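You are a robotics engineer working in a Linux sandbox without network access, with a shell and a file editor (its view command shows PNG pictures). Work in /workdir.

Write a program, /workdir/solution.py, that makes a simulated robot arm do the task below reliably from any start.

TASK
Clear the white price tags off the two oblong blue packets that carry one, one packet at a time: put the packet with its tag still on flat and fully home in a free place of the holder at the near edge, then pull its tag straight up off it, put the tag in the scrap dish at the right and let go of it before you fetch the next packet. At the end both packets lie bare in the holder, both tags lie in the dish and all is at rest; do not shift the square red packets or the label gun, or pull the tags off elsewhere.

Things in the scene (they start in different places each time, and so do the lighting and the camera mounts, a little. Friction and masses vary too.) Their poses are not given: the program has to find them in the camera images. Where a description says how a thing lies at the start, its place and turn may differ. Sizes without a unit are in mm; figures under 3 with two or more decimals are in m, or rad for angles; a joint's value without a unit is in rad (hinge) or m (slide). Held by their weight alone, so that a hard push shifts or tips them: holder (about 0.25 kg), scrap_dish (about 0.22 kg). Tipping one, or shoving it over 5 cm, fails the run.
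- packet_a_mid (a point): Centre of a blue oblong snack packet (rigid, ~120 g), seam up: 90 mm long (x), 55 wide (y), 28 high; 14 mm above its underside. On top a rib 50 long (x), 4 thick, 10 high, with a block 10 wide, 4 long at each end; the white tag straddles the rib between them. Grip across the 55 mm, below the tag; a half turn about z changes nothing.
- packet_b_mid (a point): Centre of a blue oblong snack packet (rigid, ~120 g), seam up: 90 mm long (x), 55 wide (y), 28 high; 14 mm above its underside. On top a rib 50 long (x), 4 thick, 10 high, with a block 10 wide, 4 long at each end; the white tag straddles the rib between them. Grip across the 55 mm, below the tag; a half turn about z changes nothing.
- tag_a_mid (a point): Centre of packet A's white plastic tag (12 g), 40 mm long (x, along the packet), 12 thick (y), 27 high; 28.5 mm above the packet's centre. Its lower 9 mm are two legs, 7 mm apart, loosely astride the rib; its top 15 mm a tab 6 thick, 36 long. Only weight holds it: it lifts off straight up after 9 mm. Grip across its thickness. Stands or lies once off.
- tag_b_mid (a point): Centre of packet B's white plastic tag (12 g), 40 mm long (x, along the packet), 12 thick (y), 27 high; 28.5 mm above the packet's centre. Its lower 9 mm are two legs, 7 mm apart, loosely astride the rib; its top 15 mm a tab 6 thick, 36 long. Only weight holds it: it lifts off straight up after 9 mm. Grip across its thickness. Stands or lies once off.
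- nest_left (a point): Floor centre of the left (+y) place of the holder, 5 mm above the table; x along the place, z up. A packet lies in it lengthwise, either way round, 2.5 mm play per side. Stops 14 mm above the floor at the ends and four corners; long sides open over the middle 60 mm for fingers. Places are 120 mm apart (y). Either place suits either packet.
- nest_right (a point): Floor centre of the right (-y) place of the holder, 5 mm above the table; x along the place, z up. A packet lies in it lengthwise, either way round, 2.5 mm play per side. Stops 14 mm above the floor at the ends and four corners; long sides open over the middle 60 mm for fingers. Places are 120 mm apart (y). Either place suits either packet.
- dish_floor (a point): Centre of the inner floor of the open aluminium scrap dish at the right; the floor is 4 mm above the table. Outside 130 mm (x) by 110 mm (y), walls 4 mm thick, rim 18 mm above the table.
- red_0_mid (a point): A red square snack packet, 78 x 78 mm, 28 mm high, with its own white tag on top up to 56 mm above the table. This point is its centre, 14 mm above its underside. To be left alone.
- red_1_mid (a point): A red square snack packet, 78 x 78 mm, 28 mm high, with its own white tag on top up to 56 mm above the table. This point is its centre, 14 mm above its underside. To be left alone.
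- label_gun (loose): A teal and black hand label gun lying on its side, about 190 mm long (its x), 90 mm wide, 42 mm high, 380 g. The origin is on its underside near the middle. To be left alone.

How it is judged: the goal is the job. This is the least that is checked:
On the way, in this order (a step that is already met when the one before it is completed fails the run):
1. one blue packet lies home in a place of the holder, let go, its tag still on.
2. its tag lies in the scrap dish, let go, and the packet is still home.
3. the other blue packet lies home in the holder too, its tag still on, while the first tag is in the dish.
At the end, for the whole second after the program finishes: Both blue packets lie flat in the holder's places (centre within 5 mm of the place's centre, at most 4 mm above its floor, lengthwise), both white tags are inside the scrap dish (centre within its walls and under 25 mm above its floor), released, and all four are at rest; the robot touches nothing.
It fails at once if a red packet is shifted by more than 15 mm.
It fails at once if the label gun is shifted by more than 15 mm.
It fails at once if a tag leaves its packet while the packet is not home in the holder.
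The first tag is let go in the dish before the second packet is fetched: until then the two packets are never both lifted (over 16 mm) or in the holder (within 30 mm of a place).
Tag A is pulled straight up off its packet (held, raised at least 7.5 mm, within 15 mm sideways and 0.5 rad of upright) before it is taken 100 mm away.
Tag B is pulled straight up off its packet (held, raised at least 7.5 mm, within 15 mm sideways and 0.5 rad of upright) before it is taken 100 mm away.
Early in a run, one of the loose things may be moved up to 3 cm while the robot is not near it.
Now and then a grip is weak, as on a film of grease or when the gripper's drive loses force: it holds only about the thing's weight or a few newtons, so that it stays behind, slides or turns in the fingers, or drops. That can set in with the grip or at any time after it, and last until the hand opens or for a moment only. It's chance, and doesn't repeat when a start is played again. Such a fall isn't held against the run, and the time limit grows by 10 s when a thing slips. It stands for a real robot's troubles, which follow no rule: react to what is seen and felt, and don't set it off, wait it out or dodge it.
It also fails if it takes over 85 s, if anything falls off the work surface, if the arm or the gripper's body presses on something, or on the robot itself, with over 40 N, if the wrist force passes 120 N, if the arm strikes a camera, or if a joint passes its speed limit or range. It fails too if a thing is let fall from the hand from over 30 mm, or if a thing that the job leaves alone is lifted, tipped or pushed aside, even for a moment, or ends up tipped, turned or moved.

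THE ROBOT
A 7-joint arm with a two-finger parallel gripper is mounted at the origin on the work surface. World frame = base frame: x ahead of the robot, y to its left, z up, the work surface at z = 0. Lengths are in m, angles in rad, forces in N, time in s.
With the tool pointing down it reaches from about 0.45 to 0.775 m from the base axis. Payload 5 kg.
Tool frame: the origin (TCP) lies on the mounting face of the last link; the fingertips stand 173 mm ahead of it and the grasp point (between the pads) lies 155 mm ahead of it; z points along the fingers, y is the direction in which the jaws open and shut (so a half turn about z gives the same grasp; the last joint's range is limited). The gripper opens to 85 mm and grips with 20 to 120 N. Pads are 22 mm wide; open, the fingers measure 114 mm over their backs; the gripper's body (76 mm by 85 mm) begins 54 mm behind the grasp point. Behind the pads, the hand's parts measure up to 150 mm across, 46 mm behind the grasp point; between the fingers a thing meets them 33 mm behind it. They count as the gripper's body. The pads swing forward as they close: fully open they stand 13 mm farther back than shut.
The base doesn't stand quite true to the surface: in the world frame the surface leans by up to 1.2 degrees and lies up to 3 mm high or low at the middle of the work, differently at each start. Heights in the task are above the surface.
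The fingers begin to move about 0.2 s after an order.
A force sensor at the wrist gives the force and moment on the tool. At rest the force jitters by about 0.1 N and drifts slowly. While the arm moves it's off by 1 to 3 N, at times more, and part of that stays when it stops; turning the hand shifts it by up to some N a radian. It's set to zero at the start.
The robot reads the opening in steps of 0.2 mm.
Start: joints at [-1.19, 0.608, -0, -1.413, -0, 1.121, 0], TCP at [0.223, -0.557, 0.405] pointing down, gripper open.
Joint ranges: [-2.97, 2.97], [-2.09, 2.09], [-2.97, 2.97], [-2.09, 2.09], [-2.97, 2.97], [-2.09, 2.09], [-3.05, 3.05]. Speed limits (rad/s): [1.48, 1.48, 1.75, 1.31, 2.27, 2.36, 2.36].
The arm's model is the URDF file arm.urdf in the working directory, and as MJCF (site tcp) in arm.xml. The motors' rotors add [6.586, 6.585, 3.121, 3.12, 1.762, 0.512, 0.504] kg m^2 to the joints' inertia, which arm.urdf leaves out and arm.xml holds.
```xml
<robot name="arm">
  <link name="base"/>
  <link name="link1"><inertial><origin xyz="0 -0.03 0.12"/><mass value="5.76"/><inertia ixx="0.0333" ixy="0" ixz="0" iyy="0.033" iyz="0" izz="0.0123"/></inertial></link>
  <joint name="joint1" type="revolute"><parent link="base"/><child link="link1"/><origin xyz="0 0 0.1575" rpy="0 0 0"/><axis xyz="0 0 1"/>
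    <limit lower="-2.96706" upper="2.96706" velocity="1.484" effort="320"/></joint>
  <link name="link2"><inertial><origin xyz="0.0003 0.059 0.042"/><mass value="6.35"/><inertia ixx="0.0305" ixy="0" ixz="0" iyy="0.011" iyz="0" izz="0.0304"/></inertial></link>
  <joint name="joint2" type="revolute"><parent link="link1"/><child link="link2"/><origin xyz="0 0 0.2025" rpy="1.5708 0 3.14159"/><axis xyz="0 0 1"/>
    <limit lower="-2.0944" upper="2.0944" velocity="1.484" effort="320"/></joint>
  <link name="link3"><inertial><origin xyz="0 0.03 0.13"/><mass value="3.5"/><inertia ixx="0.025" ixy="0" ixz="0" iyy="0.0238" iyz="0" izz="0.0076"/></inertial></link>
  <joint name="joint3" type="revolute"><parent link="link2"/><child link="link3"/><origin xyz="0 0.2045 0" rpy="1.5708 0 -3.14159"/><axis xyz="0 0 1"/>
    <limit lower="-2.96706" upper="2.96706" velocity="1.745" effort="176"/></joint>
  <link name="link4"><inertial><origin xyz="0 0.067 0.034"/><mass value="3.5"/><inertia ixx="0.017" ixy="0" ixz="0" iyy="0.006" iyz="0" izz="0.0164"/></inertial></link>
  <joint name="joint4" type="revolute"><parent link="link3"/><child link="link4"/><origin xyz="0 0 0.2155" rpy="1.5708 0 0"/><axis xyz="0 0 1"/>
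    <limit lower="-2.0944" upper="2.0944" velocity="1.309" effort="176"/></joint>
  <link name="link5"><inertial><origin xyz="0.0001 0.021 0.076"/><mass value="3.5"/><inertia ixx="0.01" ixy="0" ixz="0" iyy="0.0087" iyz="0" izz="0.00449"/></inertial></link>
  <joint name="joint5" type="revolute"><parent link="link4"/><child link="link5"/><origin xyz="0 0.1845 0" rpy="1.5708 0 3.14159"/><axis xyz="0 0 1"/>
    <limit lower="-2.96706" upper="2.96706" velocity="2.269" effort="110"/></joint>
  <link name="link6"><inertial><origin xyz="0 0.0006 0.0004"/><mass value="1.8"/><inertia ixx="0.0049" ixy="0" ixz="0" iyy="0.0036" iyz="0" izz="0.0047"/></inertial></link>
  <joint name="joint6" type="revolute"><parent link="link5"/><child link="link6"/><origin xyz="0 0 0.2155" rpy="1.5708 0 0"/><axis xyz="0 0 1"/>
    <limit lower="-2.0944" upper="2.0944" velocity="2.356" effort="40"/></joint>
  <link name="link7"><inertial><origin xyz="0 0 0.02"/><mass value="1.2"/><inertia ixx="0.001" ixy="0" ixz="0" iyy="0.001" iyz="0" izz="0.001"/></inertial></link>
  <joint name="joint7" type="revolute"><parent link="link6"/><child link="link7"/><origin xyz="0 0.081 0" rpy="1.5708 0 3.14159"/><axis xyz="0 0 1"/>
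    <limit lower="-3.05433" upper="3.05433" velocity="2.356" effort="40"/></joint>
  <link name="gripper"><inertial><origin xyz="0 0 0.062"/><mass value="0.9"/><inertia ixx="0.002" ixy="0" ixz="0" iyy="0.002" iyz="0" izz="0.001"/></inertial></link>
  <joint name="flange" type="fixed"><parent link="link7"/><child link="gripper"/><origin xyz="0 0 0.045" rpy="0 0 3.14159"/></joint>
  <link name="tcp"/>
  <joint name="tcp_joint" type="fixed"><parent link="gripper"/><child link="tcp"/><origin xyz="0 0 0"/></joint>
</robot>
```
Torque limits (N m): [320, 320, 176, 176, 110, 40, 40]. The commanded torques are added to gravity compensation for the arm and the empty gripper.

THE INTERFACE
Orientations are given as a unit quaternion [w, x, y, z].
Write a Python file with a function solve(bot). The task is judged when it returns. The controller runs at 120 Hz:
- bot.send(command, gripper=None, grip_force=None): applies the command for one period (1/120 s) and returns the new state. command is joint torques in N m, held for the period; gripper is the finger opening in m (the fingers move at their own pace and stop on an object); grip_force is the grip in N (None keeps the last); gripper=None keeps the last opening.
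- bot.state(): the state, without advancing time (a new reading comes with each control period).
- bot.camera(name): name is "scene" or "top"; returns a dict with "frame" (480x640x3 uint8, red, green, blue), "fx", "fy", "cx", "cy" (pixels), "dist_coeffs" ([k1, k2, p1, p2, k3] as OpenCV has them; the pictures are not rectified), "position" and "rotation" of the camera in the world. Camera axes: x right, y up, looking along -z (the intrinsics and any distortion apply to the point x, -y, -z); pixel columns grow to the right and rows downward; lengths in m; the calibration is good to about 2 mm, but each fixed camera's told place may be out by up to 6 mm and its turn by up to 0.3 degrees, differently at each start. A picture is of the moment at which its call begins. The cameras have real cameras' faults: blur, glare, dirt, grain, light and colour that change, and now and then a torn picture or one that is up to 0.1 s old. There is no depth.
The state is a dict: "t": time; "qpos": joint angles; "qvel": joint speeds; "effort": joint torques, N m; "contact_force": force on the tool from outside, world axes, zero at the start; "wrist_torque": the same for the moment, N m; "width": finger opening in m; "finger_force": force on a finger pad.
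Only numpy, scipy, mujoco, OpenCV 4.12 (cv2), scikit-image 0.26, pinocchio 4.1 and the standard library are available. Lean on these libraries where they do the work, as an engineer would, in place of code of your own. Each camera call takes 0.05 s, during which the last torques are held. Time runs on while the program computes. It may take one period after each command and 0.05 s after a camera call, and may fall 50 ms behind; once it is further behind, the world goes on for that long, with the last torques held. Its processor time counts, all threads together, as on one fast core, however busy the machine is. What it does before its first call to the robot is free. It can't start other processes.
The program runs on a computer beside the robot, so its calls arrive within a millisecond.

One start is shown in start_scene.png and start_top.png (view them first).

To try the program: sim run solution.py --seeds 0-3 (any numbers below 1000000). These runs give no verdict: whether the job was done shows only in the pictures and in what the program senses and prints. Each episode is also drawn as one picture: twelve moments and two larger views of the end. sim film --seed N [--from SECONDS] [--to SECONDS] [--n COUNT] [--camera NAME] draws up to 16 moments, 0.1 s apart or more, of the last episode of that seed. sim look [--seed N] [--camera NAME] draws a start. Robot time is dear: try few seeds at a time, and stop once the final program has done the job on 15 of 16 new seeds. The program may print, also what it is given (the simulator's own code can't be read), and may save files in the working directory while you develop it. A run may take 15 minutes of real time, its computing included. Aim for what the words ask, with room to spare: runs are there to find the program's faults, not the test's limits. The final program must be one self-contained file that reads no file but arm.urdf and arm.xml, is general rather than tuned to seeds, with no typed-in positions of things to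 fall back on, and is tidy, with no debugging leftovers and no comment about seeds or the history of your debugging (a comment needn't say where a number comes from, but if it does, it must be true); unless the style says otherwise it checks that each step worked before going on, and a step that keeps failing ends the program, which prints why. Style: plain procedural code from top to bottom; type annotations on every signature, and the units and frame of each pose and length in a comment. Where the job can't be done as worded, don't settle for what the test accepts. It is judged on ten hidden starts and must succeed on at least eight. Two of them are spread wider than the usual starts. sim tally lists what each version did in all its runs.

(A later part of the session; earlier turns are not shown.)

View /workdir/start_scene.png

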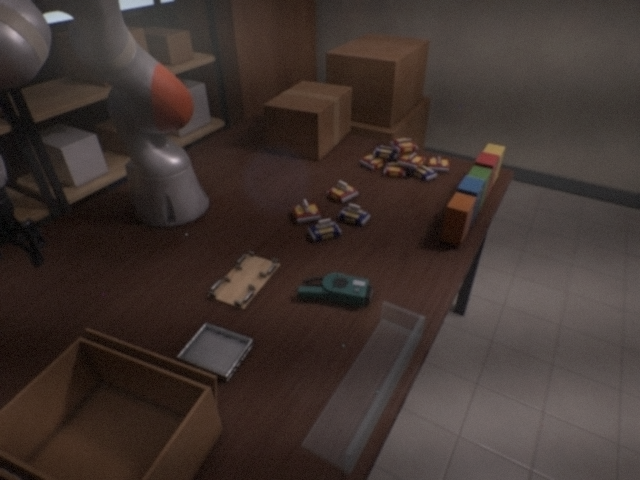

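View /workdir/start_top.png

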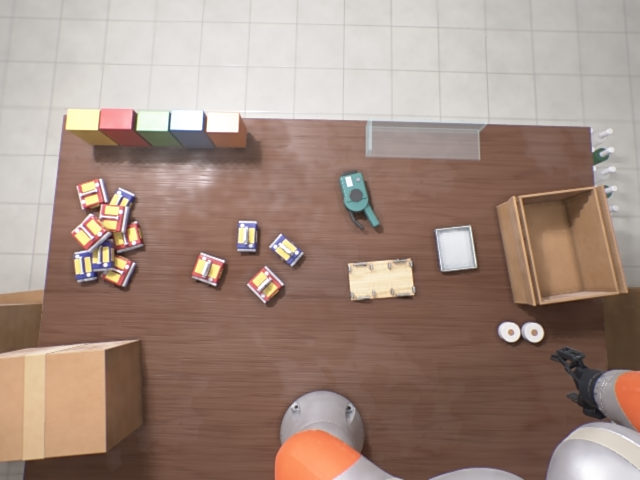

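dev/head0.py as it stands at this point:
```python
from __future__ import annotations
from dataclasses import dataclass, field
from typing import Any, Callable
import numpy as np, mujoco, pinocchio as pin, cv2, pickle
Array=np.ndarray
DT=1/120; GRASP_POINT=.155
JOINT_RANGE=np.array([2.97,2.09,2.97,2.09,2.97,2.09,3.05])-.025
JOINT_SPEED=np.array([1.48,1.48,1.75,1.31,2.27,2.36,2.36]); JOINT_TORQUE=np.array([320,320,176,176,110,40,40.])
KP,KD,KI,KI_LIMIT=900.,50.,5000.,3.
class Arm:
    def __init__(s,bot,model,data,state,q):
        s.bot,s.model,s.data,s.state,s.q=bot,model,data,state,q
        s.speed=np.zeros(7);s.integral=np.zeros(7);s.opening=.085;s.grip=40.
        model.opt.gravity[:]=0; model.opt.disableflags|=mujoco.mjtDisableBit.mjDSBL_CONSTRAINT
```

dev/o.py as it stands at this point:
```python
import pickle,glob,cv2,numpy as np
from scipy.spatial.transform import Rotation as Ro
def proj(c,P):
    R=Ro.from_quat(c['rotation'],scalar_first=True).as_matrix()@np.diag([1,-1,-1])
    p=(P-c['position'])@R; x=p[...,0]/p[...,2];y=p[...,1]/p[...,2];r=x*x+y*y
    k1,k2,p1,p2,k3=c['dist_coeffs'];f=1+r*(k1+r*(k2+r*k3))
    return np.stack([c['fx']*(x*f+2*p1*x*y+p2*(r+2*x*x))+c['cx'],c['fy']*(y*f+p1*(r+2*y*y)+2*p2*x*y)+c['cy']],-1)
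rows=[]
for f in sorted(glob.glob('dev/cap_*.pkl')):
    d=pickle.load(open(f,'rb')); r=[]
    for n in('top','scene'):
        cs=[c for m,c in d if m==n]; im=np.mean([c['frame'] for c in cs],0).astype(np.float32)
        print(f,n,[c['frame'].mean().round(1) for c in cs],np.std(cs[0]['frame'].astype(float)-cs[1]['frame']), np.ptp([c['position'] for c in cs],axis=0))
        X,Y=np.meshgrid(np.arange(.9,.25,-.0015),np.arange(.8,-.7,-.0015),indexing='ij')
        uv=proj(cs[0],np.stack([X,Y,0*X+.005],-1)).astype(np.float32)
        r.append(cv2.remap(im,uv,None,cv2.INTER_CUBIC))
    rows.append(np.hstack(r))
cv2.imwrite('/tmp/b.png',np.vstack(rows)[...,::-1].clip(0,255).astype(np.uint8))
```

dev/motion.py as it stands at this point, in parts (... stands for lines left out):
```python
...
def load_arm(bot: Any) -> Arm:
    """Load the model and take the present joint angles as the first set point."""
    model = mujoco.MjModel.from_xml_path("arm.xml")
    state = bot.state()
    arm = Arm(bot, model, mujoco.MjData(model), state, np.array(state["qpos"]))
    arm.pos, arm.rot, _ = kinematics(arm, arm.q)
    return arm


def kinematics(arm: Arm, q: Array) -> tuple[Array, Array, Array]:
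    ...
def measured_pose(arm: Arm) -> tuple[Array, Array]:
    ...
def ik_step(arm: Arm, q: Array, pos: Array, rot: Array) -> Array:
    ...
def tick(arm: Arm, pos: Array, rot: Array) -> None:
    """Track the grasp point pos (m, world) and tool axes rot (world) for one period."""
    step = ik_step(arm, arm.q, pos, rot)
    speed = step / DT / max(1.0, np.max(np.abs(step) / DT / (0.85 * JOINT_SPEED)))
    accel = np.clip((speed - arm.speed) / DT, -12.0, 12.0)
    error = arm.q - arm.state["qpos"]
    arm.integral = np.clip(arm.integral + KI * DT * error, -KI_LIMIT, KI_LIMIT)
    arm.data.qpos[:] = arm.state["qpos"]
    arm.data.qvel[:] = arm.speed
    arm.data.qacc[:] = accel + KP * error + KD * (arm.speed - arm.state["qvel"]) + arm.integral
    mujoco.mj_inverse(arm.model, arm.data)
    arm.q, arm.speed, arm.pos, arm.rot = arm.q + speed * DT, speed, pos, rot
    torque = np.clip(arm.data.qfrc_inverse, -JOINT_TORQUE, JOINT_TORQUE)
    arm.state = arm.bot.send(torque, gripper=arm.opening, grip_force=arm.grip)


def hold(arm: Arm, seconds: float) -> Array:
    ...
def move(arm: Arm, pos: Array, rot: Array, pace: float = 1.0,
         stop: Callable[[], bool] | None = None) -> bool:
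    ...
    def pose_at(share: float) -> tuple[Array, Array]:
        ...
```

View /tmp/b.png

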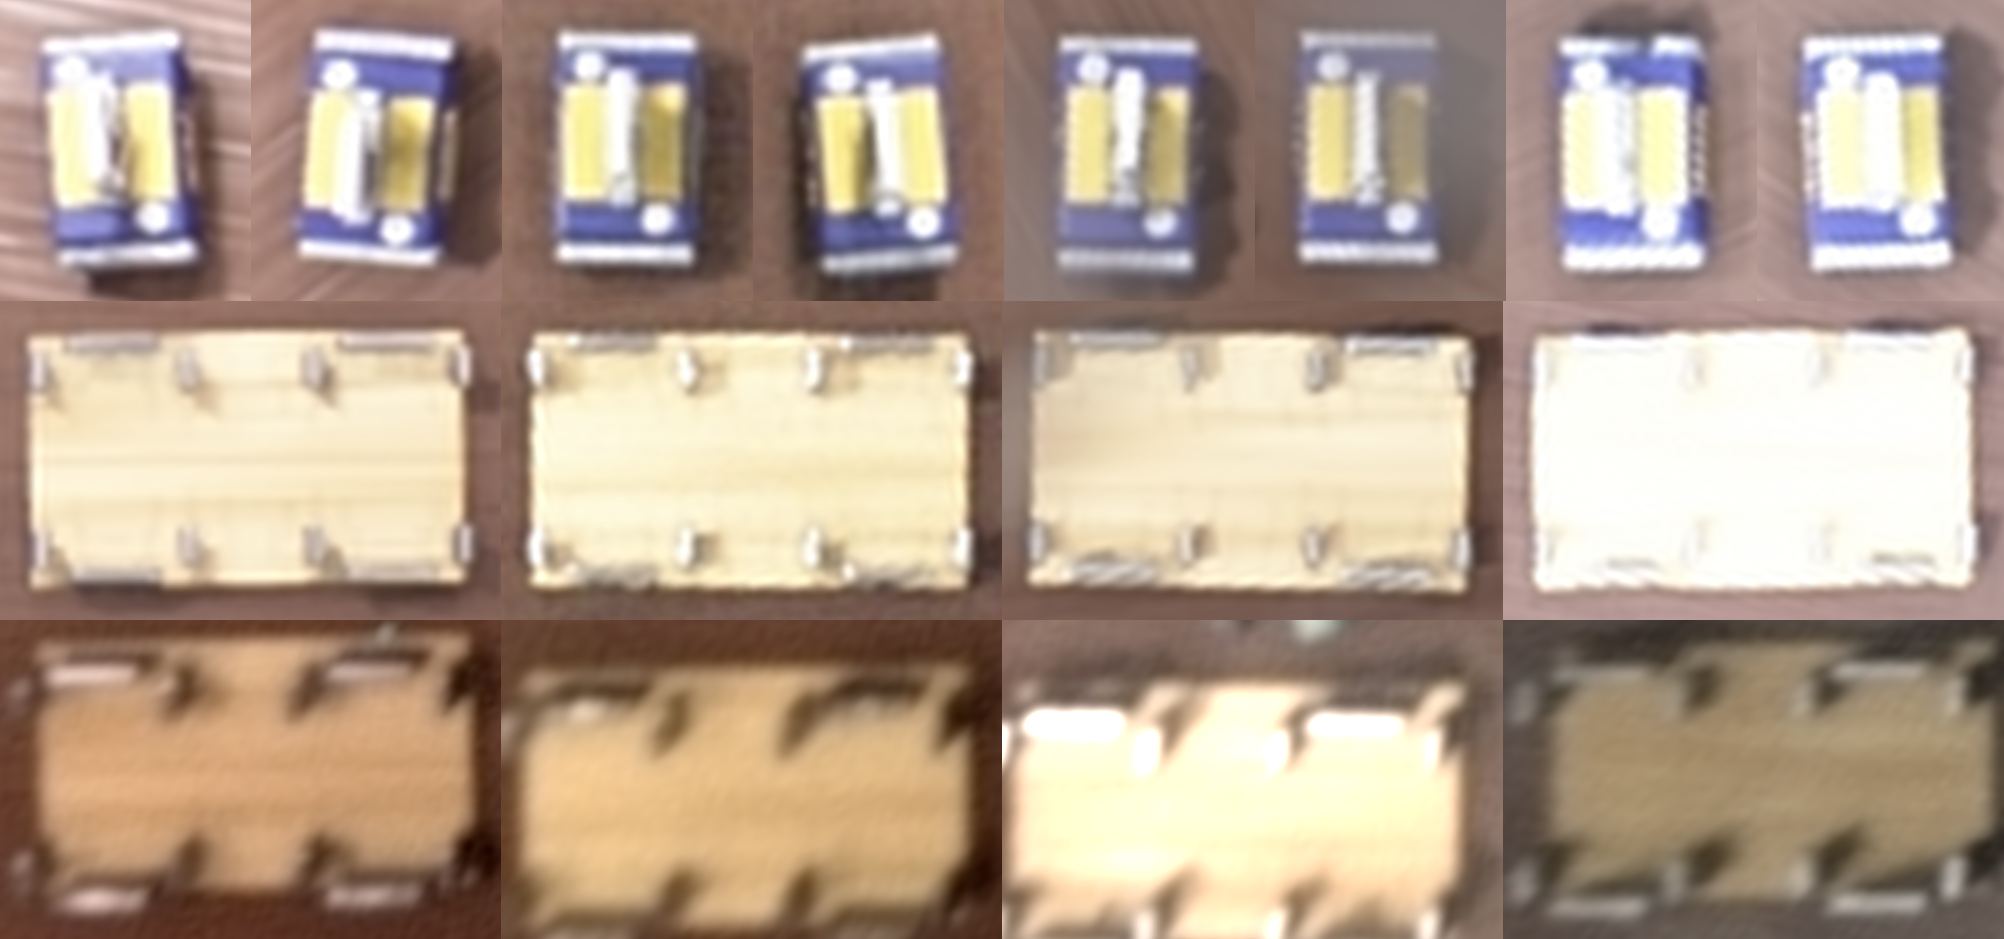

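```bash
cd /workdir; cat > dev/head.py <<'E'
"""Take the price tags off the two blue packets.

1. Show the fingers to the top camera to correct its pose; touch the table to learn its lean.
2. For each packet: find it, seat it in the holder, lift its tag off, lay the tag in the dish.

Units are m, rad, N and s unless a comment says otherwise. "World" is the robot's base frame.
A "spot" is (x m, y m, yaw rad) in the world frame, of a thing lying on the table.
A "plane" (a m, b, c) is the table's surface, z = a + b x + c y in the world frame.
A "height" is measured up from that surface.
"""
from __future__ import annotations

from dataclasses import dataclass, field, replace
from typing import Any, Callable

import cv2
import mujoco
import numpy as np
import pinocchio as pin
from scipy.optimize import approx_fprime, least_squares

Array = np.ndarray
Shape = list[tuple[Array, str]]     # faces, painted in order: 4 corners (m, own frame), paint name

# The robot.
DT = 1 / 120                                                        # s
JOINT_RANGE = np.array([2.97, 2.09, 2.97, 2.09, 2.97, 2.09, 3.05]) - 0.025      # rad, with a margin
JOINT_SPEED = np.array([1.48, 1.48, 1.75, 1.31, 2.27, 2.36, 2.36])  # rad/s
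JOINT_TORQUE = np.array([320.0, 320, 176, 176, 110, 40, 40])        # N m
KP, KD, KI, KI_LIMIT = 900.0, 50.0, 5000.0, 3.0     # 1/s^2, 1/s, 1/s^3, rad/s^2
GRASP_POINT = 0.155                 # m along tool z from the TCP
UP = np.array([0.0, 0.0, 1.0])      # world

# The things (m).
PACKET_WIDTH = 0.055
TAG_TOP = 0.056                     # above the packet's underside
NEST_FLOOR = 0.005                  # height
NEST_SIDE = 0.060                   # from the holder's centre to a place's, along the holder's y
DISH_FLOOR = 0.004                  # height
PAINT = {"table": (125, 90, 82), "blue": (65, 65, 150), "red": (195, 60, 60),       # RGB
         "yellow": (235, 210, 100), "white": (240, 240, 245), "tag": (240, 240, 245),
         "wood": (240, 220, 175), "stop": (190, 185, 180), "floor": (215, 215, 222),
         "rim": (225, 225, 230)}

# Where the camera searches: x from, x to, y from, y to (m, world).
WORK_AREA = (0.27, 0.87, -0.62, 0.64)
MAP_STEP = 0.003                    # m per pixel of the table map
//CONST

class StepFailed(Exception):
    """A step did not work, and trying it again did not help."""


@dataclass
class Arm:
    """The robot, its model and the controller's memory."""
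    bot: Any
    model: mujoco.MjModel
    data: mujoco.MjData
    state: dict[str, Any]
    q: Array                                                        # rad, joint set point
    speed: Array = field(default_factory=lambda: np.zeros(7))       # rad/s, of the set point
    integral: Array = field(default_factory=lambda: np.zeros(7))    # rad/s^2
    torque: Array = field(default_factory=lambda: np.zeros(7))      # N m, last sent
    pos: Array = field(default_factory=lambda: np.zeros(3))         # m, world: ordered grasp point
    rot: Array = field(default_factory=lambda: np.eye(3))           # ordered tool axes, world
    opening: float = 0.085                                          # m, ordered
    grip: float = 40.0                                              # N, ordered


@dataclass
class View:
    """A picture and the camera that took it."""
    image: Array        # RGB, 0 to 255
    matrix: Array       # px
    distortion: Array
    pos: Array          # m, world
    rot: Array          # camera axes as OpenCV has them, world

E
cat > dev/vision.py <<'E'

# ---------------------------------------------------------------- geometry and shapes

def turn_z(angle: float) -> Array:
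    """Rotation by angle (rad) about z."""
    return pin.exp3(angle * UP)


def surface_point(plane: Array, spot: Array, height: float = 0.0) -> Array:
    """The point (m, world) at a height (m) over the spot."""
    return np.array([spot[0], spot[1], plane @ [1.0, spot[0], spot[1]] + height])


def surface_axes(plane: Array, yaw: float) -> Array:
    """Axes (world) of a thing lying flat on the table, turned by yaw (rad)."""
    return pin.exp3(np.array([plane[2], -plane[1], 0.0])) @ turn_z(yaw)


def beside(spot: Array, along: float, across: float) -> Array:
    """The spot moved along its own x and y (m)."""
    return spot + turn_z(spot[2]) @ [along, across, 0.0]


def patch(x: float, y: float, length: float, width: float, z: float, paint: str) -> Shape:
    """A level rectangle about (x, y, z); all in mm, in the thing's own frame."""
    corners = [(x + i * length / 2, y + j * width / 2, z)
               for i, j in ((-1, -1), (1, -1), (1, 1), (-1, 1))]
    return [(np.array(corners) / 1000, paint)]


def block(x: float, y: float, length: float, width: float, low: float, high: float,
          paint: str, side_paint: str) -> Shape:
    """The four sides and the top of a box about (x, y); all in mm, in the thing's own frame."""
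    foot = patch(x, y, length, width, low, paint)[0][0]
    top = patch(x, y, length, width, high, paint)[0][0]
    sides = [(np.array([foot[i - 1], foot[i], top[i], top[i - 1]]), f"{side_paint} {i}")
             for i in range(4)]
    return sides + [(top, paint)]


def packet_shape(length: float, width: float, colour: str, tagged: bool = True) -> Shape:
    """A printed packet (mm); the origin is under its centre."""
    shape = block(0, 0, length, width, 0, 28, colour, "flank")
    shape += patch(0, 0, length / 2, width - 4, 28, "yellow")
    for side in (-1, 1):
        shape += patch(side * (length / 2 - 2.5), 0, 5, width, 28, "white")
        shape += patch(side * length / 3, side * 13, 10.5, 10.5, 28, "white")
    shape += block(0, 0, 56, 6, 28, 38, "stop", "rib")
    if tagged:
        shape += block(0, 0, 40, 12, 29, 41, "tag", "tag") + block(0, 0, 36, 6, 41, 56, "tag", "tag")
    return shape


def holder_shape() -> Shape:
    """The holder's plate and stops; the origin is under its centre."""
    shape = block(0, 0, 110, 190, 0, 5, "wood", "edge")
    for end in (-1, 1):
        for nest in (-60, 60):
            shape += block(end * 50, nest, 5, 40, 5, 19, "stop", "stop")
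            for side in (-1, 1):
                shape += block(end * 38, nest + side * 32.5, 16, 5, 5, 19, "stop", "stop")
    return shape


def dish_shape() -> Shape:
    """The scrap dish; the origin is under its centre."""
    shape = patch(0, 0, 130, 110, 4, "floor")
    for side in (-1, 1):
        shape += block(side * 63, 0, 4, 110, 0, 18, "rim", "wall")
        shape += block(0, side * 53, 130, 4, 0, 18, "rim", "wall")
    return shape


//HAND
BLUE_PACKET = packet_shape(90, 55, "blue")
BARE_PACKET = packet_shape(90, 55, "blue", tagged=False)
RED_PACKET = packet_shape(78, 78, "red")
HOLDER = holder_shape()
DISH = dish_shape()


# ---------------------------------------------------------------- vision

def project(view: View, points: Array) -> Array:
    """Pixel positions of points (m, world)."""
    local = (points.reshape(-1, 3) - view.pos) @ view.rot
    pixels, _ = cv2.projectPoints(local, np.zeros(3), np.zeros(3), view.matrix, view.distortion)
    return pixels.reshape(*points.shape[:-1], 2)


def corners_at(shape: Shape, plane: Array, spot: Array, height: float = 0.0) -> Array:
    """Corners (m, world) of the faces of a shape lying at the spot, at a height (m)."""
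    own = np.array([corners for corners, _ in shape])
    return own @ surface_axes(plane, spot[2]).T + surface_point(plane, spot, height)


def table_map(view: View, plane: Array, height: float) -> Array:
    """The work area redrawn at a height (m): columns run along world x, rows along world y."""
    origin = surface_point(plane, np.array([WORK_AREA[0], WORK_AREA[2]]), height)
    to_ray = view.rot.T @ np.column_stack([MAP_STEP * np.array([1, 0, plane[1]]),
                                           MAP_STEP * np.array([0, 1, plane[2]]), origin - view.pos])
    size = (round((WORK_AREA[1] - WORK_AREA[0]) / MAP_STEP),
            round((WORK_AREA[3] - WORK_AREA[2]) / MAP_STEP))
    maps = cv2.initUndistortRectifyMap(view.matrix, view.distortion, np.eye(3),
                                       np.linalg.inv(to_ray), size, cv2.CV_32FC1)
    return cv2.remap(view.image, *maps, cv2.INTER_LINEAR, borderMode=cv2.BORDER_REPLICATE)


def map_to_world(column: Array | float, row: Array | float) -> Array:
    """x and y (m, world) of table map pixels."""
    return np.stack([WORK_AREA[0] + MAP_STEP * column, WORK_AREA[2] + MAP_STEP * row], axis=-1)


def template(shape: Shape, yaw: float) -> Array:
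    """The shape seen from straight above, turned by yaw (rad), at the table map's scale."""
    flat = [((corners @ turn_z(yaw).T)[:, :2] / MAP_STEP, paint)
            for corners, paint in shape if paint in PAINT]
    half = np.ceil(np.max([np.abs(corners).max(axis=0) for corners, _ in flat], axis=0)).astype(int) + 3
    picture = np.full((4 * (2 * half[1] + 1), 4 * (2 * half[0] + 1), 3), PAINT["table"], np.uint8)
    for corners, paint in flat:
        cv2.fillConvexPoly(picture, np.round(4 * (corners + half) + 1.5).astype(np.int32), PAINT[paint])
    picture = cv2.resize(picture, None, fx=0.25, fy=0.25, interpolation=cv2.INTER_AREA)
    return cv2.GaussianBlur(picture.astype(np.float32), (0, 0), 1.0)


def search(picture: Array, shape: Shape, yaws: Array, count: int) -> list[Array]:
    """The spots at which the shape best matches a table map, best first."""
    picture = cv2.GaussianBlur(picture, (0, 0), 0.8)
    scores = np.full((len(yaws), *picture.shape[:2]), -1.0, np.float32)
    for score, yaw in zip(scores, yaws):
        pattern = template(shape, yaw)
        rows, columns = pattern.shape[0] // 2, pattern.shape[1] // 2
        score[rows:-rows, columns:-columns] = cv2.matchTemplate(picture, pattern, cv2.TM_CCOEFF_NORMED)
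    best, spots = scores.max(axis=0), []
    for _ in range(count):
        column, row = cv2.minMaxLoc(best)[3]
        spots.append(np.append(map_to_world(column, row), yaws[scores[:, row, column].argmax()]))
        cv2.circle(best, (column, row), round(0.055 / MAP_STEP), -1.0, -1)
    return spots


def coverage(faces: Array, paints: Array, size: Array) -> Array:
    """Share of each pixel that each paint covers; faces are corner pixels, paint 0 is the background."""
    fine = 6
    labels = np.zeros((size[1] * fine, size[0] * fine), np.uint8)
    first, second = faces[:, 2] - faces[:, 0], faces[:, 3] - faces[:, 1]
    facing = first[:, 0] * second[:, 1] < first[:, 1] * second[:, 0]
    for corners, paint in zip(faces[facing], paints[facing]):
        fixed = np.round(16 * ((corners + 0.5) * fine - 0.5)).astype(np.int32)
        cv2.fillConvexPoly(labels, fixed, int(paint), shift=4)
    shares = [cv2.resize(cv2.compare(labels, paint, cv2.CMP_EQ), tuple(size), interpolation=cv2.INTER_AREA)
              for paint in range(paints.max() + 1)]
    return cv2.GaussianBlur(np.dstack(shares).astype(np.float32) / 255, (0, 0), 1.0)


def fit_picture(view: View, shape: Shape, pixels_of: Callable[[Array], Array], unknowns: int,
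                hidden: Array | None = None, backdrop: Array | None = None) -> tuple[Array, float]:
    """Shift a drawing of the shape until it fits the picture, whatever colours the light gives it.

    pixels_of(shift) gives the faces' corner pixels; one unit of shift is about one pixel.
    Pixels within the points hidden (m, world) are left out. backdrop is the picture without the
    thing, if there is one. Returns the shift and the share of the contrast that is explained.
    """
    paints = np.unique([paint for _, paint in shape], return_inverse=True)[1] + 1
    start = pixels_of(np.zeros(unknowns))
    low = np.maximum(np.floor(start.min(axis=(0, 1))).astype(int) - 8, 0)
    high = np.minimum(np.ceil(start.max(axis=(0, 1))).astype(int) + 9, view.image.shape[1::-1])
    window = np.s_[low[1]:high[1], low[0]:high[0]]
    outline = (coverage(start - low, paints, high - low)[..., 0] < 0.5).astype(np.uint8)
    used = cv2.dilate(outline, cv2.getStructuringElement(cv2.MORPH_ELLIPSE, (11, 11)))
    if hidden is not None:
        hull = cv2.convexHull(np.round(project(view, hidden).reshape(-1, 2) - low).astype(np.int32))
        cv2.fillConvexPoly(used, hull, 0)
    rows, columns = np.nonzero(used)
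    seen = cv2.GaussianBlur(view.image[window], (0, 0), 0.8)[rows, columns].astype(float)
    slopes = np.column_stack([rows - rows.mean(), columns - columns.mean()]) / 30
    behind = np.zeros((len(rows), 0))
    if backdrop is not None:
        behind = cv2.GaussianBlur(backdrop[window], (0, 0), 0.8)[rows, columns] / 100

    def misfit(shift: Array) -> Array:
        shares = coverage(pixels_of(shift) - low, paints, high - low)[rows, columns]
        basis = np.hstack([shares, slopes, shares[:, :1] * slopes, shares[:, :1] * behind])
        colours = np.linalg.solve(basis.T @ basis + 0.01 * np.eye(basis.shape[1]), basis.T @ seen)
        return (basis @ colours - seen).ravel()

    def slope(shift: Array) -> Array:
        return (approx_fprime(shift, misfit, 0.3) + approx_fprime(shift, misfit, -0.3)) / 2

    trend = np.column_stack([np.ones(len(rows)), slopes])
    contrast = np.std(seen - trend @ np.linalg.lstsq(trend, seen, rcond=None)[0]) + 1e-3
    result = least_squares(misfit, np.zeros(unknowns), slope, loss="soft_l1", f_scale=0.3 * contrast,
                           xtol=0.03, ftol=2e-3, max_nfev=8)
    return result.x, float(1 - np.mean(result.fun ** 2) / contrast ** 2)


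def refine(view: View, plane: Array, shape: Shape, spot: Array, height: float = 0.0,
           hidden: Array | None = None) -> tuple[Array, float]:
    """The exact spot of a thing lying near the given one at a height (m), and the fit's quality."""
    unit = np.array([0.003, 0.003, 0.05])       # m, m, rad
    for _ in range(2):
        shift, quality = fit_picture(
            view, shape, lambda s: project(view, corners_at(shape, plane, spot + s * unit, height)),
            3, hidden)
        spot = spot + shift * unit
        if np.abs(shift).max() < 1.5:
            break
    return spot, quality

E
cat > dev/t1.py <<'E'
exec(open('dev/head.py').read().replace('//CONST','').replace('from __future__ import annotations','')); exec(open('dev/vision.py').read().replace('//HAND',''))
import pickle,glob,time
cv2.setNumThreads(1)
from scipy.spatial.transform import Rotation as Ro
np.set_printoptions(precision=4,suppress=True,linewidth=200)
def mk(c,im): return View(im.astype(np.float32),np.array([[c['fx'],0,c['cx']],[0,c['fy'],c['cy']],[0,0,1]]),np.array(c['dist_coeffs']),np.array(c['position']),Ro.from_quat(c['rotation'],scalar_first=True).as_matrix()@np.diag([1.,-1,-1]))
V=[]
for f in sorted(glob.glob('dev/cap_*.pkl')):
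    d=pickle.load(open(f,'rb')); cs=[c for m,c in d if m=='top']; V.append(mk(cs[0],np.median([c['frame'] for c in cs[:3]],0)))
nom=dict(cs[0]); nom['position']=np.array([.385,.015,1.2]); nom['rotation']=np.array([.7045,.0595,-.0575,-.7045])
for i in range(1,25): V.append(mk(nom,cv2.imread(f'pics/look_{i}.png')[...,::-1]))
pl=np.zeros(3)
if __name__=='__main__':
  ims=[]
  for v in V:
    t=time.process_time(); im=cv2.resize(v.image,None,fx=2,fy=2).astype(np.uint8); out=''
    for sh,h,ya,n in((BLUE_PACKET,.028,np.arange(18)*np.pi/18,3),(RED_PACKET,.028,np.arange(18)*np.pi/18,3),(HOLDER,.005,np.linspace(-.6,.6,13),2),(DISH,.012,np.linspace(-.6,.6,9),2)):
        t0=time.process_time();ss=search(table_map(v,pl,h),sh,ya,n);t1=time.process_time()
        for k,s in enumerate(ss):
            s2,q=refine(v,pl,sh,s); out+=' %.2f(%.0f)'%(q,1e3*np.hypot(*(s2-s)[:2]))
            c=project(v,corners_at(sh,pl,s2))[4 if sh is not DISH else 0]
            cv2.polylines(im,[(c*2+.5).round().astype(np.int32)],True,(0,255,0) if k<n-1 else (255,0,255))
        out+=' [%.2f %.2f] |'%(t1-t0,(time.process_time()-t1)/n)
    print(out); ims.append(cv2.resize(im[260:700,200:1040],None,fx=.6,fy=.6,interpolation=cv2.INTER_AREA))
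  cv2.imwrite('/tmp/b.png',np.vstack([np.hstack(ims[i*4:i*4+4]) for i in range(7)])[...,::-1])
E
OMP_NUM_THREADS=1 OPENBLAS_NUM_THREADS=1 python3 dev/t1.py
```

View /tmp/b.png

```text
 0.85(4) 0.79(3) 0.67(1) [0.18 0.16] | 0.87(6) 0.86(6) 0.70(9) [0.17 0.26] | 0.95(1) 0.49(27) [0.12 0.50] | 0.96(2) 0.65(4) [0.09 0.11] |
 0.91(4) 0.94(4) 0.61(4) [0.17 0.13] | 0.85(7) 0.87(6) 0.71(4) [0.17 0.29] | 0.95(1) 0.54(4) [0.12 0.27] | 0.93(2) 0.65(4) [0.10 0.16] |
 0.89(2) 0.92(2) 0.70(2) [0.17 0.16] | 0.89(5) 0.89(6) 0.65(1) [0.16 0.21] | 0.95(1) 0.80(33) [0.13 0.45] | 0.98(0) 0.75(3) [0.10 0.13] |
 0.92(1) 0.90(2) 0.72(3) [0.17 0.17] | 0.88(6) 0.89(5) 0.77(9) [0.18 0.27] | 0.97(2) 0.46(25) [0.12 0.53] | 0.98(2) 0.76(8) [0.09 0.15] |
 0.93(1) 0.91(3) 0.62(4) [0.16 0.17] | 0.92(3) 0.93(4) 0.75(8) [0.16 0.21] | 0.97(1) 0.43(24) [0.12 0.51] | 0.98(1) 0.70(3) [0.10 0.17] |
 0.92(1) 0.92(2) 0.70(2) [0.18 0.16] | 0.87(4) 0.87(4) 0.72(10) [0.17 0.24] | 0.92(2) 0.58(24) [0.12 0.50] | 0.96(1) 0.74(2) [0.09 0.11] |
 0.92(4) 0.91(2) 0.61(4) [0.17 0.22] | 0.90(6) 0.91(5) 0.64(1) [0.17 0.22] | 0.96(1) 0.50(27) [0.12 0.53] | 0.96(3) 0.69(1) [0.10 0.09] |
 0.95(1) 0.94(2) 0.73(3) [0.17 0.20] | 0.92(0) 0.92(1) 0.81(9) [0.17 0.25] | 0.96(2) 0.42(27) [0.13 0.51] | 0.96(1) 0.71(6) [0.10 0.16] |
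 0.89(4) 0.89(5) 0.60(7) [0.17 0.25] | 0.84(1) 0.88(6) 0.71(3) [0.16 0.31] | 0.98(0) 0.45(23) [0.13 0.54] | 0.98(1) 0.76(1) [0.09 0.08] |
 0.91(2) 0.86(3) 0.65(6) [0.17 0.23] | 0.90(5) 0.91(5) 0.65(8) [0.18 0.27] | 0.96(1) 0.56(27) [0.12 0.52] | 0.97(0) 0.69(7) [0.10 0.15] |
 0.92(1) 0.87(1) 0.64(4) [0.18 0.18] | 0.87(3) 0.81(2) 0.71(5) [0.18 0.15] | 0.88(4) 0.43(30) [0.12 0.49] | 0.91(2) 0.75(2) [0.10 0.08] |
 0.93(2) 0.91(2) 0.69(5) [0.17 0.20] | 0.90(1) 0.90(1) 0.77(9) [0.16 0.21] | 0.96(1) 0.50(27) [0.12 0.48] | 0.97(1) 0.74(0) [0.09 0.06] |
 0.93(3) 0.84(2) 0.50(4) [0.17 0.14] | 0.88(3) 0.88(5) 0.65(0) [0.17 0.14] | 0.95(1) 0.56(27) [0.11 0.48] | 0.97(1) 0.63(3) [0.09 0.14] |
 0.93(4) 0.92(3) 0.61(3) [0.16 0.13] | 0.87(1) 0.88(3) 0.79(6) [0.17 0.22] | 0.96(4) 0.73(37) [0.12 0.41] | 0.92(4) 0.68(4) [0.09 0.15] |
 0.96(3) 0.95(1) 0.70(4) [0.17 0.19] | 0.92(1) 0.91(1) 0.76(12) [0.17 0.28] | 0.97(4) 0.42(22) [0.12 0.50] | 0.97(1) 0.58(4) [0.09 0.10] |
 0.94(3) 0.93(1) 0.72(5) [0.16 0.20] | 0.92(1) 0.92(1) 0.69(4) [0.16 0.14] | 0.96(1) 0.45(18) [0.11 0.46] | 0.95(1) 0.64(3) [0.09 0.17] |
 0.89(6) 0.90(2) 0.64(3) [0.17 0.20] | 0.87(5) 0.82(7) 0.67(7) [0.16 0.23] | 0.96(2) 0.53(30) [0.11 0.45] | 0.95(1) 0.37(4) [0.08 0.08] |
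 0.85(1) 0.83(2) 0.54(1) [0.15 0.11] | 0.86(4) 0.85(0) 0.78(5) [0.14 0.15] | 0.97(3) 0.42(2) [0.11 0.14] | 0.97(3) 0.70(0) [0.09 0.08] |
 0.94(0) 0.93(2) 0.73(3) [0.16 0.15] | 0.92(1) 0.90(2) 0.61(0) [0.16 0.11] | 0.97(2) 0.57(30) [0.11 0.49] | 0.98(2) 0.60(3) [0.08 0.08] |
 0.94(1) 0.95(1) 0.70(1) [0.16 0.14] | 0.90(3) 0.90(3) 0.68(6) [0.15 0.19] | 0.97(1) 0.42(15) [0.11 0.31] | 0.95(2) 0.74(3) [0.09 0.14] |
 0.95(1) 0.92(4) 0.70(2) [0.15 0.20] | 0.90(2) 0.88(6) 0.78(12) [0.16 0.30] | 0.96(1) 0.48(29) [0.11 0.47] | 0.97(2) 0.76(2) [0.08 0.10] |
 0.88(2) 0.89(5) 0.76(7) [0.15 0.23] | 0.88(4) 0.89(6) 0.64(6) [0.15 0.29] | 0.95(2) 0.43(3) [0.11 0.27] | 0.97(0) 0.73(0) [0.08 0.05] |
 0.92(3) 0.92(4) 0.66(5) [0.15 0.19] | 0.90(2) 0.87(3) 0.76(6) [0.14 0.15] | 0.97(2) 0.64(32) [0.10 0.48] | 0.96(2) 0.65(0) [0.08 0.07] |
 0.93(4) 0.95(2) 0.60(13) [0.14 0.18] | 0.92(5) 0.89(5) 0.65(2) [0.14 0.19] | 0.97(3) 0.59(22) [0.10 0.41] | 0.95(1) 0.62(6) [0.08 0.08] |
 0.93(2) 0.94(1) 0.54(0) [0.14 0.14] | 0.89(3) 0.88(2) 0.79(8) [0.15 0.19] | 0.95(2) 0.77(40) [0.10 0.35] | 0.94(3) 0.68(2) [0.08 0.14] |
 0.93(1) 0.95(0) 0.68(4) [0.15 0.21] | 0.89(2) 0.90(4) 0.59(4) [0.15 0.18] | 0.97(1) 0.66(29) [0.10 0.45] | 0.97(0) 0.73(4) [0.08 0.14] |
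 0.90(1) 0.90(1) 0.72(5) [0.15 0.21] | 0.88(3) 0.87(2) 0.54(1) [0.14 0.11] | 0.94(2) 0.60(23) [0.10 0.37] | 0.90(4) 0.66(1) [0.08 0.10] |
 0.91(2) 0.91(3) 0.74(6) [0.14 0.15] | 0.89(2) 0.88(3) 0.79(9) [0.14 0.26] | 0.96(3) 0.67(24) [0.10 0.38] | 0.98(4) 0.67(3) [0.08 0.07] |
```

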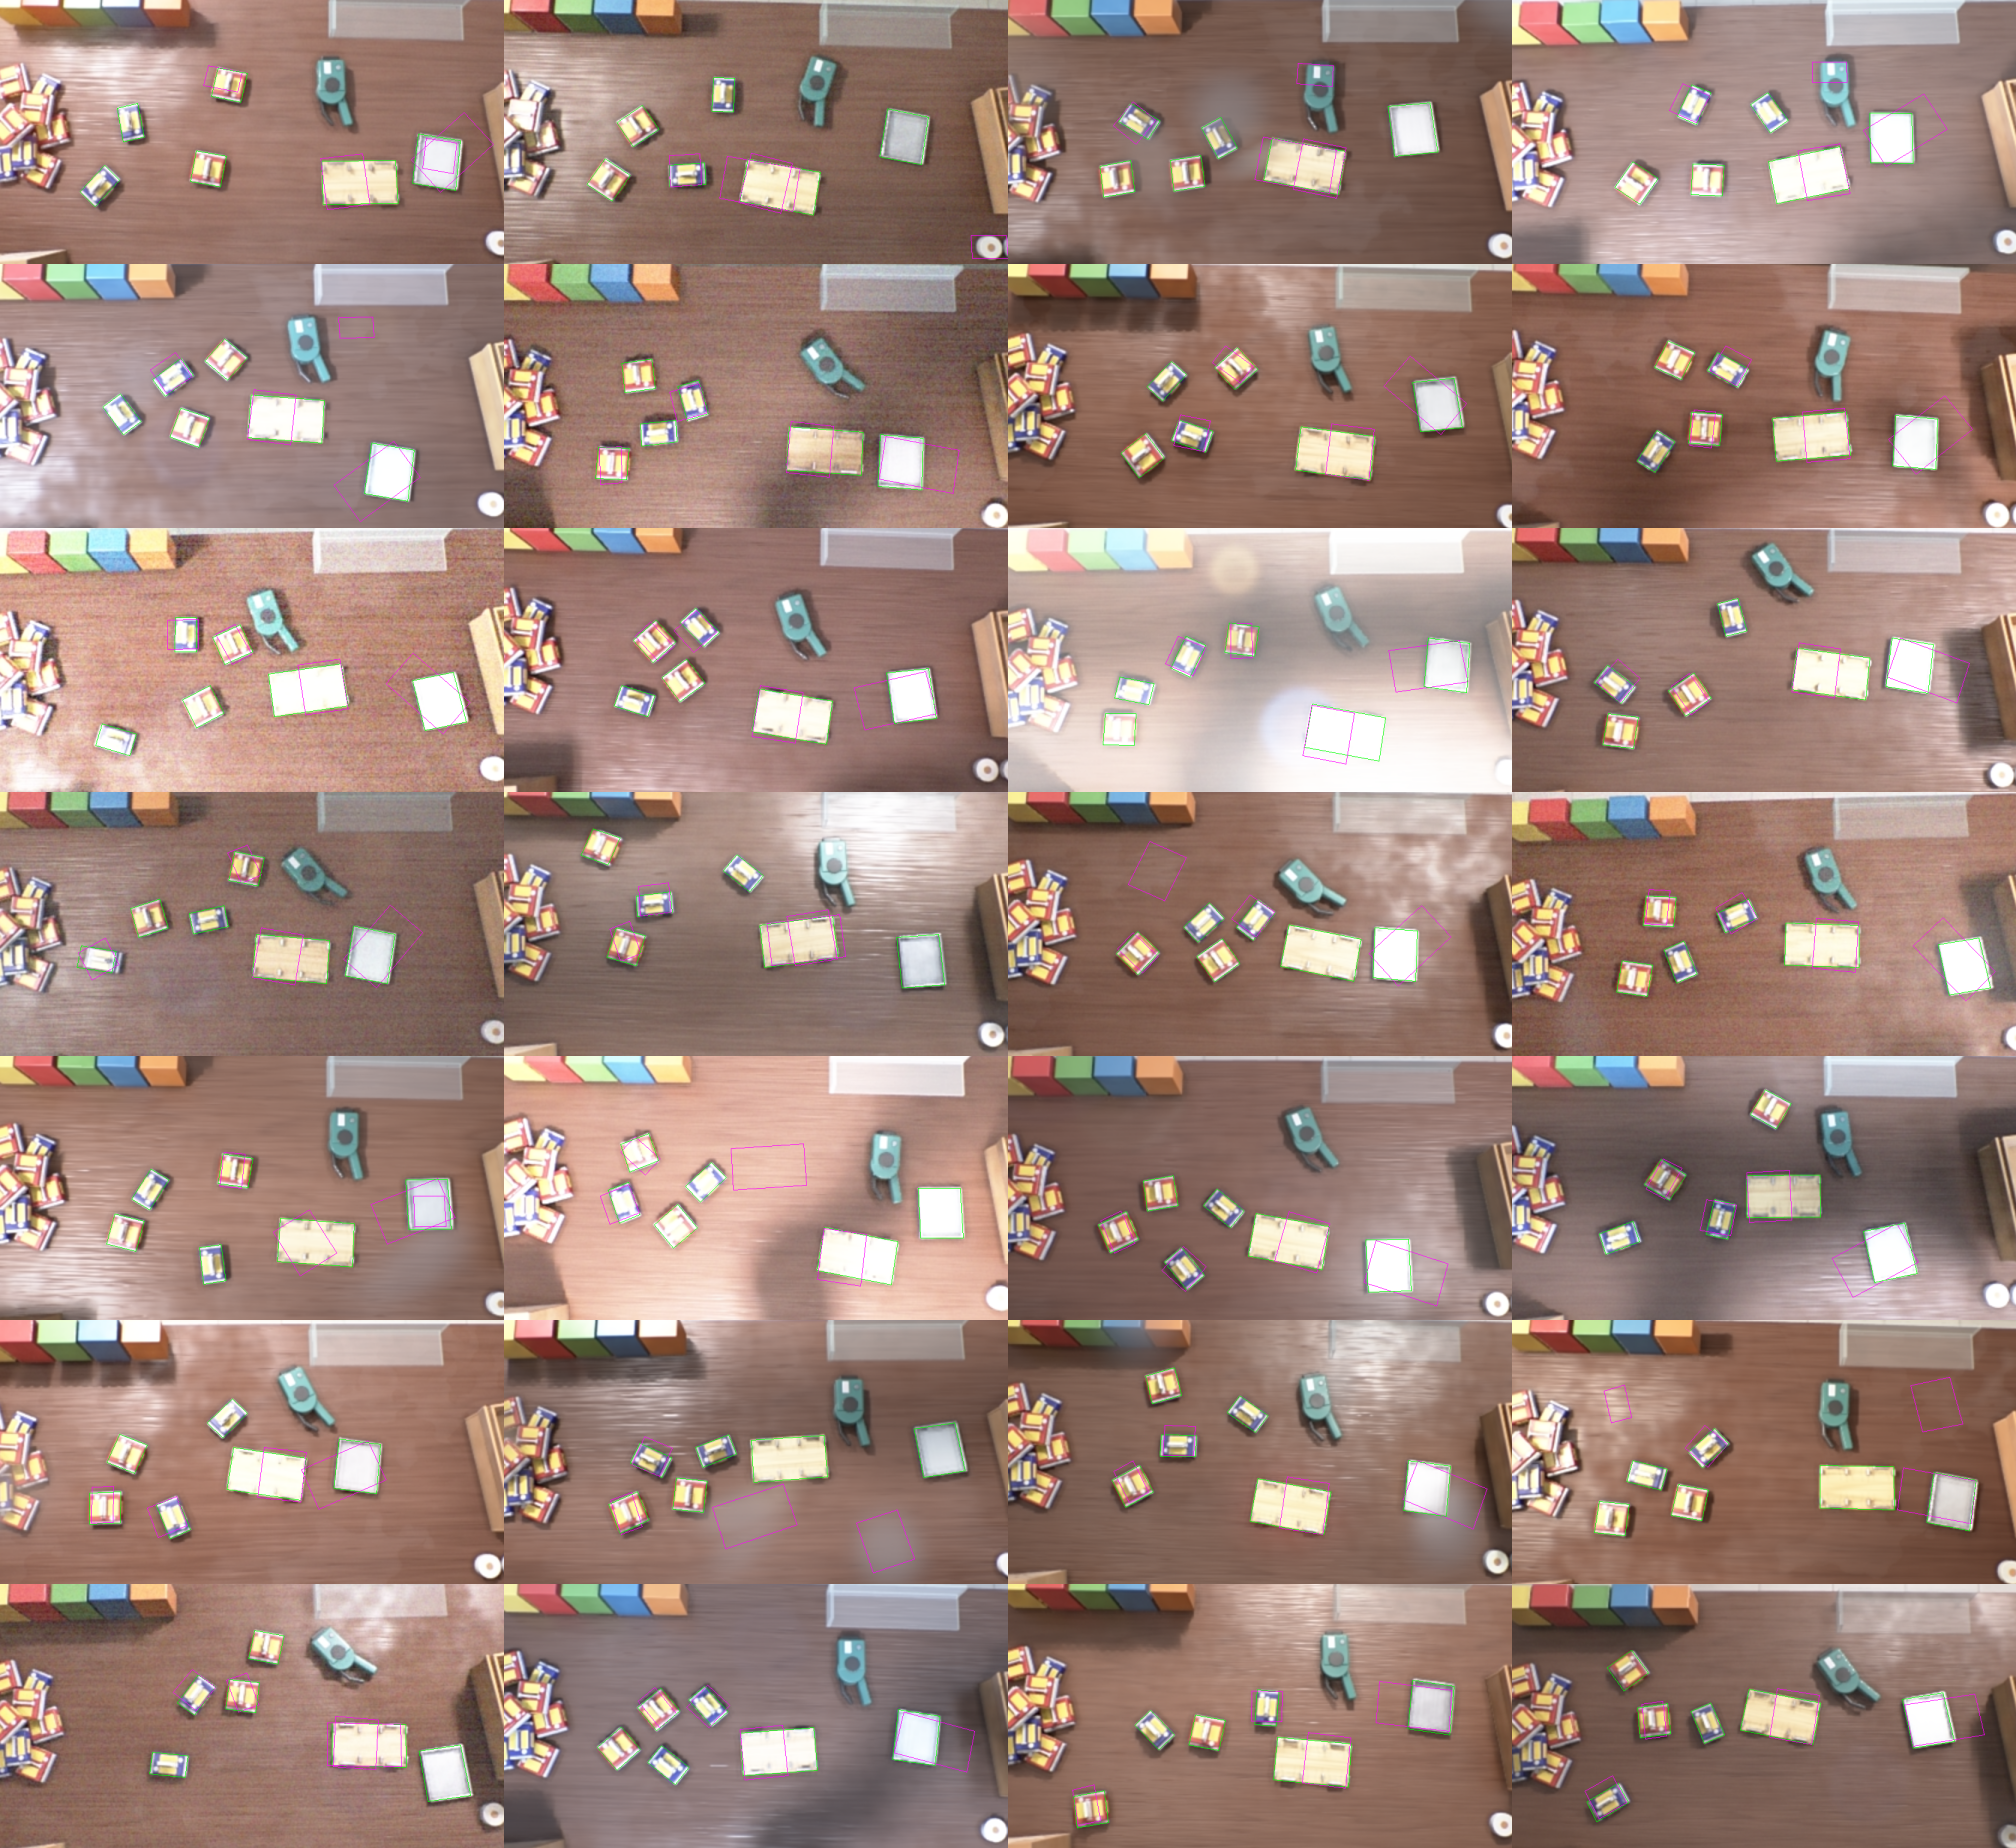

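```bash
cd /workdir; python3 - <<'E'
s=open('dev/motion.py').read()
s=s.replace('''    state = bot.state()
''','''    model.opt.gravity[:] = 0        # the robot adds gravity compensation itself
    model.opt.disableflags |= mujoco.mjtDisableBit.mjDSBL_CONSTRAINT
    state = bot.state()
''')
s=s.replace('''    torque = np.clip(arm.data.qfrc_inverse, -JOINT_TORQUE, JOINT_TORQUE)
    arm.state = arm.bot.send(torque,''','''    arm.torque = np.clip(arm.data.qfrc_inverse, -JOINT_TORQUE, JOINT_TORQUE)
    arm.state = arm.bot.send(arm.torque,''')
a=s.index('def move(')
s=s[:a]+'''def rest(arm: Arm, seconds: float = 0.1) -> None:
    """Settle, then leave the motors at their mean torque, so the arm stays put while we compute."""
    arm.state = arm.bot.state()
    torques = []
    while len(torques) < seconds / DT or (np.abs(arm.q - arm.state["qpos"]).max() > 2e-4
                                          and len(torques) < 0.6 / DT):
        tick(arm, arm.pos, arm.rot)
        torques.append(arm.torque)
    arm.state = arm.bot.send(np.mean(torques[-12:], axis=0))


def move(arm: Arm, pos: Array, rot: Array, pace: float = 1.0,
         stop: Callable[[], bool] | None = None) -> bool:
    """Move the grasp point to pos (m, world) on an arc about the base; False if stop() cut it short."""
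    start, start_rot = arm.pos, arm.rot
    first = np.array([np.hypot(*start[:2]), np.arctan2(start[1], start[0]), start[2]])
    last = np.array([np.hypot(*pos[:2]), np.arctan2(pos[1], pos[0]), pos[2]])
    turn = pin.log3(turn_z(first[1] - last[1]) @ rot @ start_rot.T)

    def pose_at(share: float) -> tuple[Array, Array]:
        radius, azimuth, height = first + share * (last - first)
        return (np.array([radius * np.cos(azimuth), radius * np.sin(azimuth), height]),
                turn_z(azimuth - first[1]) @ pin.exp3(share * turn) @ start_rot)

    def progress(phase: float) -> float:
        return phase - np.sin(2 * np.pi * phase) / (2 * np.pi)

    q, at_limit = arm.q, 0.0        # s the move would take with one joint peaking at its limit
    for phase in np.linspace(0.05, 1.0, 20):
        step = ik_step(arm, q, *pose_at(progress(phase)))
        q, at_limit = q + step, max(at_limit, 20 * np.max(np.abs(step) / JOINT_SPEED))
    seconds = max(at_limit / 0.75, 1.2 * np.sqrt(np.abs(q - arm.q).max()),
                  1.7 * np.sqrt(np.linalg.norm(pos - start)), 0.1) / pace
    for phase in np.linspace(0.0, 1.0, int(seconds / DT) + 2)[1:]:
        tick(arm, *pose_at(progress(phase)))
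        if stop is not None and stop():
            return False
    return True


def take_picture(arm: Arm) -> View:
    """The median of three pictures from the top camera, with its pose as told."""
    rest(arm, 0.15)
    shots = [arm.bot.camera("top") for _ in range(3)]
    told = shots[0]
    first, second, third = (shot["frame"] for shot in shots)
    median = np.maximum(np.minimum(first, second), np.minimum(np.maximum(first, second), third))
    arm.state = arm.bot.state()
    return View(median.astype(np.float32),
                np.array([[told["fx"], 0, told["cx"]], [0, told["fy"], told["cy"]], [0, 0, 1]]),
                np.array(told["dist_coeffs"]), np.array(told["position"]),
                Rotation.from_quat(told["rotation"], scalar_first=True).as_matrix() @ np.diag([1, -1, -1]))

'''
open('dev/motion.py','w').write(s)
s=open('dev/head.py').read()
s=s.replace("least_squares\n","least_squares\nfrom scipy.spatial.transform import Rotation\n")
open('dev/head.py','w').write(s)
E
cat dev/head.py dev/vision.py dev/motion.py | grep -v '^//' > dev/e2.py; cat >> dev/e2.py <<'E'
import pickle,time
def down(yaw): return pin.exp3(np.array([0,0,yaw]))@np.diag([-1.,1,-1])
def solve(bot):
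    cv2.setNumThreads(1)
    arm=load_arm(bot); shots=[]
    def shot():
        v=take_picture(arm); p,R=measured_pose(arm)
        shots.append((p,R,arm.state['width'],v.__dict__)); print(arm.state['t'],(p-arm.pos).round(5),arm.q.round(2))
    arm.opening=.05
    shot()
    t=time.process_time(); v=View(**shots[0][3]); pl=np.zeros(3)
    rest(arm); s=search(table_map(v,pl,.028),BLUE_PACKET,np.arange(18)*np.pi/18,2); refine(v,pl,BLUE_PACKET,s[0]);refine(v,pl,BLUE_PACKET,s[1])
    arm.state=bot.state();print('cpu',time.process_time()-t,arm.state['t'],measured_pose(arm)[0]-arm.pos); rest(arm)
    def side(az,tilt): return pin.exp3(np.array([0,0,az]))@pin.exp3(np.array([tilt,0,0]))@down(np.pi/2)
    for xy,t,z in(((.52,-.12),.85,.11),((.64,.13),1.05,.11),((.47,.33),1.15,.11),((.47,.33),-.75,.11)):
        az=np.arctan2(xy[1],xy[0]); 
        move(arm,np.array([*xy,z]),side(az,t)); shot()
    pickle.dump(shots,open('/workdir/dev/e2_%d.pkl'%int(shots[0][3]['pos'][0]*1e7),'wb'))
E
sim run dev/e2.py --seeds 9-11
```

```text
seed 9: ran (10.07 s, 0.44 s of it while the program computed)
  peaks (forces smoothed over 0.04 s; joint_speed as a share of its limit): {'wrist_N': 4.35, 'joint_speed': 0.75}
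  printed:
    0.3083 [-8.e-05 -6.e-05  4.e-05] [-1.19  0.61  0.   -1.41  0.    1.12 -0.  ]
    cpu 0.518957199 0.8583 [ 0.00162396  0.00130106 -0.00087576]
    2.8583 [-7.0e-05 -3.0e-05 -1.2e-04] [-0.67  0.92  0.09 -1.58  0.78  1.16  0.68]
    4.2 [-1.0e-05  1.8e-04 -2.0e-05] [-0.2   1.21  0.08 -1.07  0.89  1.45  0.82]
    5.3833 [-3.0e-05 -1.7e-04 -2.3e-04] [ 0.15  1.13  0.07 -1.34  0.94  1.45  0.63]
    8.775 [-3.0e-05  1.8e-04  1.0e-05] [ 1.02  0.93 -0.13 -1.48 -0.68  1.12  2.32]
seed 10: ran (10.02 s, 0.45 s of it while the program computed)
  peaks (forces smoothed over 0.04 s; joint_speed as a share of its limit): {'wrist_N': 4.36, 'joint_speed': 0.75}
  printed:
    0.3083 [ 1.0e-04 -3.0e-05  1.8e-04] [-1.19  0.61  0.   -1.41  0.    1.12 -0.  ]
    cpu 0.5163290090000001 0.8667 [-0.00196329  0.00010716 -0.00258453]
    2.8083 [ 9.0e-05  8.0e-05 -1.2e-04] [-0.67  0.92  0.09 -1.58  0.78  1.16  0.68]
    4.15 [ 7.0e-05  1.6e-04 -1.0e-05] [-0.2   1.21  0.08 -1.07  0.89  1.45  0.82]
    5.3333 [-1.e-05  2.e-05  1.e-05] [ 0.15  1.13  0.07 -1.34  0.94  1.45  0.63]
    8.725 [-7.e-05  8.e-05 -4.e-05] [ 1.02  0.93 -0.13 -1.48 -0.68  1.12  2.32]
seed 11: ran (9.98 s, 0.42 s of it while the program computed)
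  peaks (forces smoothed over 0.04 s; joint_speed as a share of its limit): {'wrist_N': 4.36, 'joint_speed': 0.75}
  printed:
    0.3083 [ 1.3e-04 -2.0e-05  6.0e-05] [-1.19  0.61  0.   -1.41  0.    1.12 -0.  ]
    cpu 0.4863905070000001 0.8333 [-1.80383029e-03 -3.06844213e-05 -1.90351844e-04]
    2.7667 [ 3.e-05 -2.e-05 -3.e-05] [-0.67  0.92  0.09 -1.58  0.78  1.16  0.68]
    4.1083 [-1.1e-04  9.0e-05 -6.0e-05] [-0.2   1.21  0.08 -1.07  0.89  1.45  0.82]
    5.2917 [ 0.      -0.       0.00013] [ 0.15  1.13  0.07 -1.34  0.94  1.45  0.63]
    8.6833 [-1.2e-04  2.0e-05 -5.0e-05] [ 1.02  0.93 -0.13 -1.48 -0.68  1.12  2.32]
seed 9 drawn, picture: /workdir/pics/film_9_9.png
seed 10 drawn, picture: /workdir/pics/film_9_10.png
seed 11 drawn, picture: /workdir/pics/film_9_11.png
3 run
```

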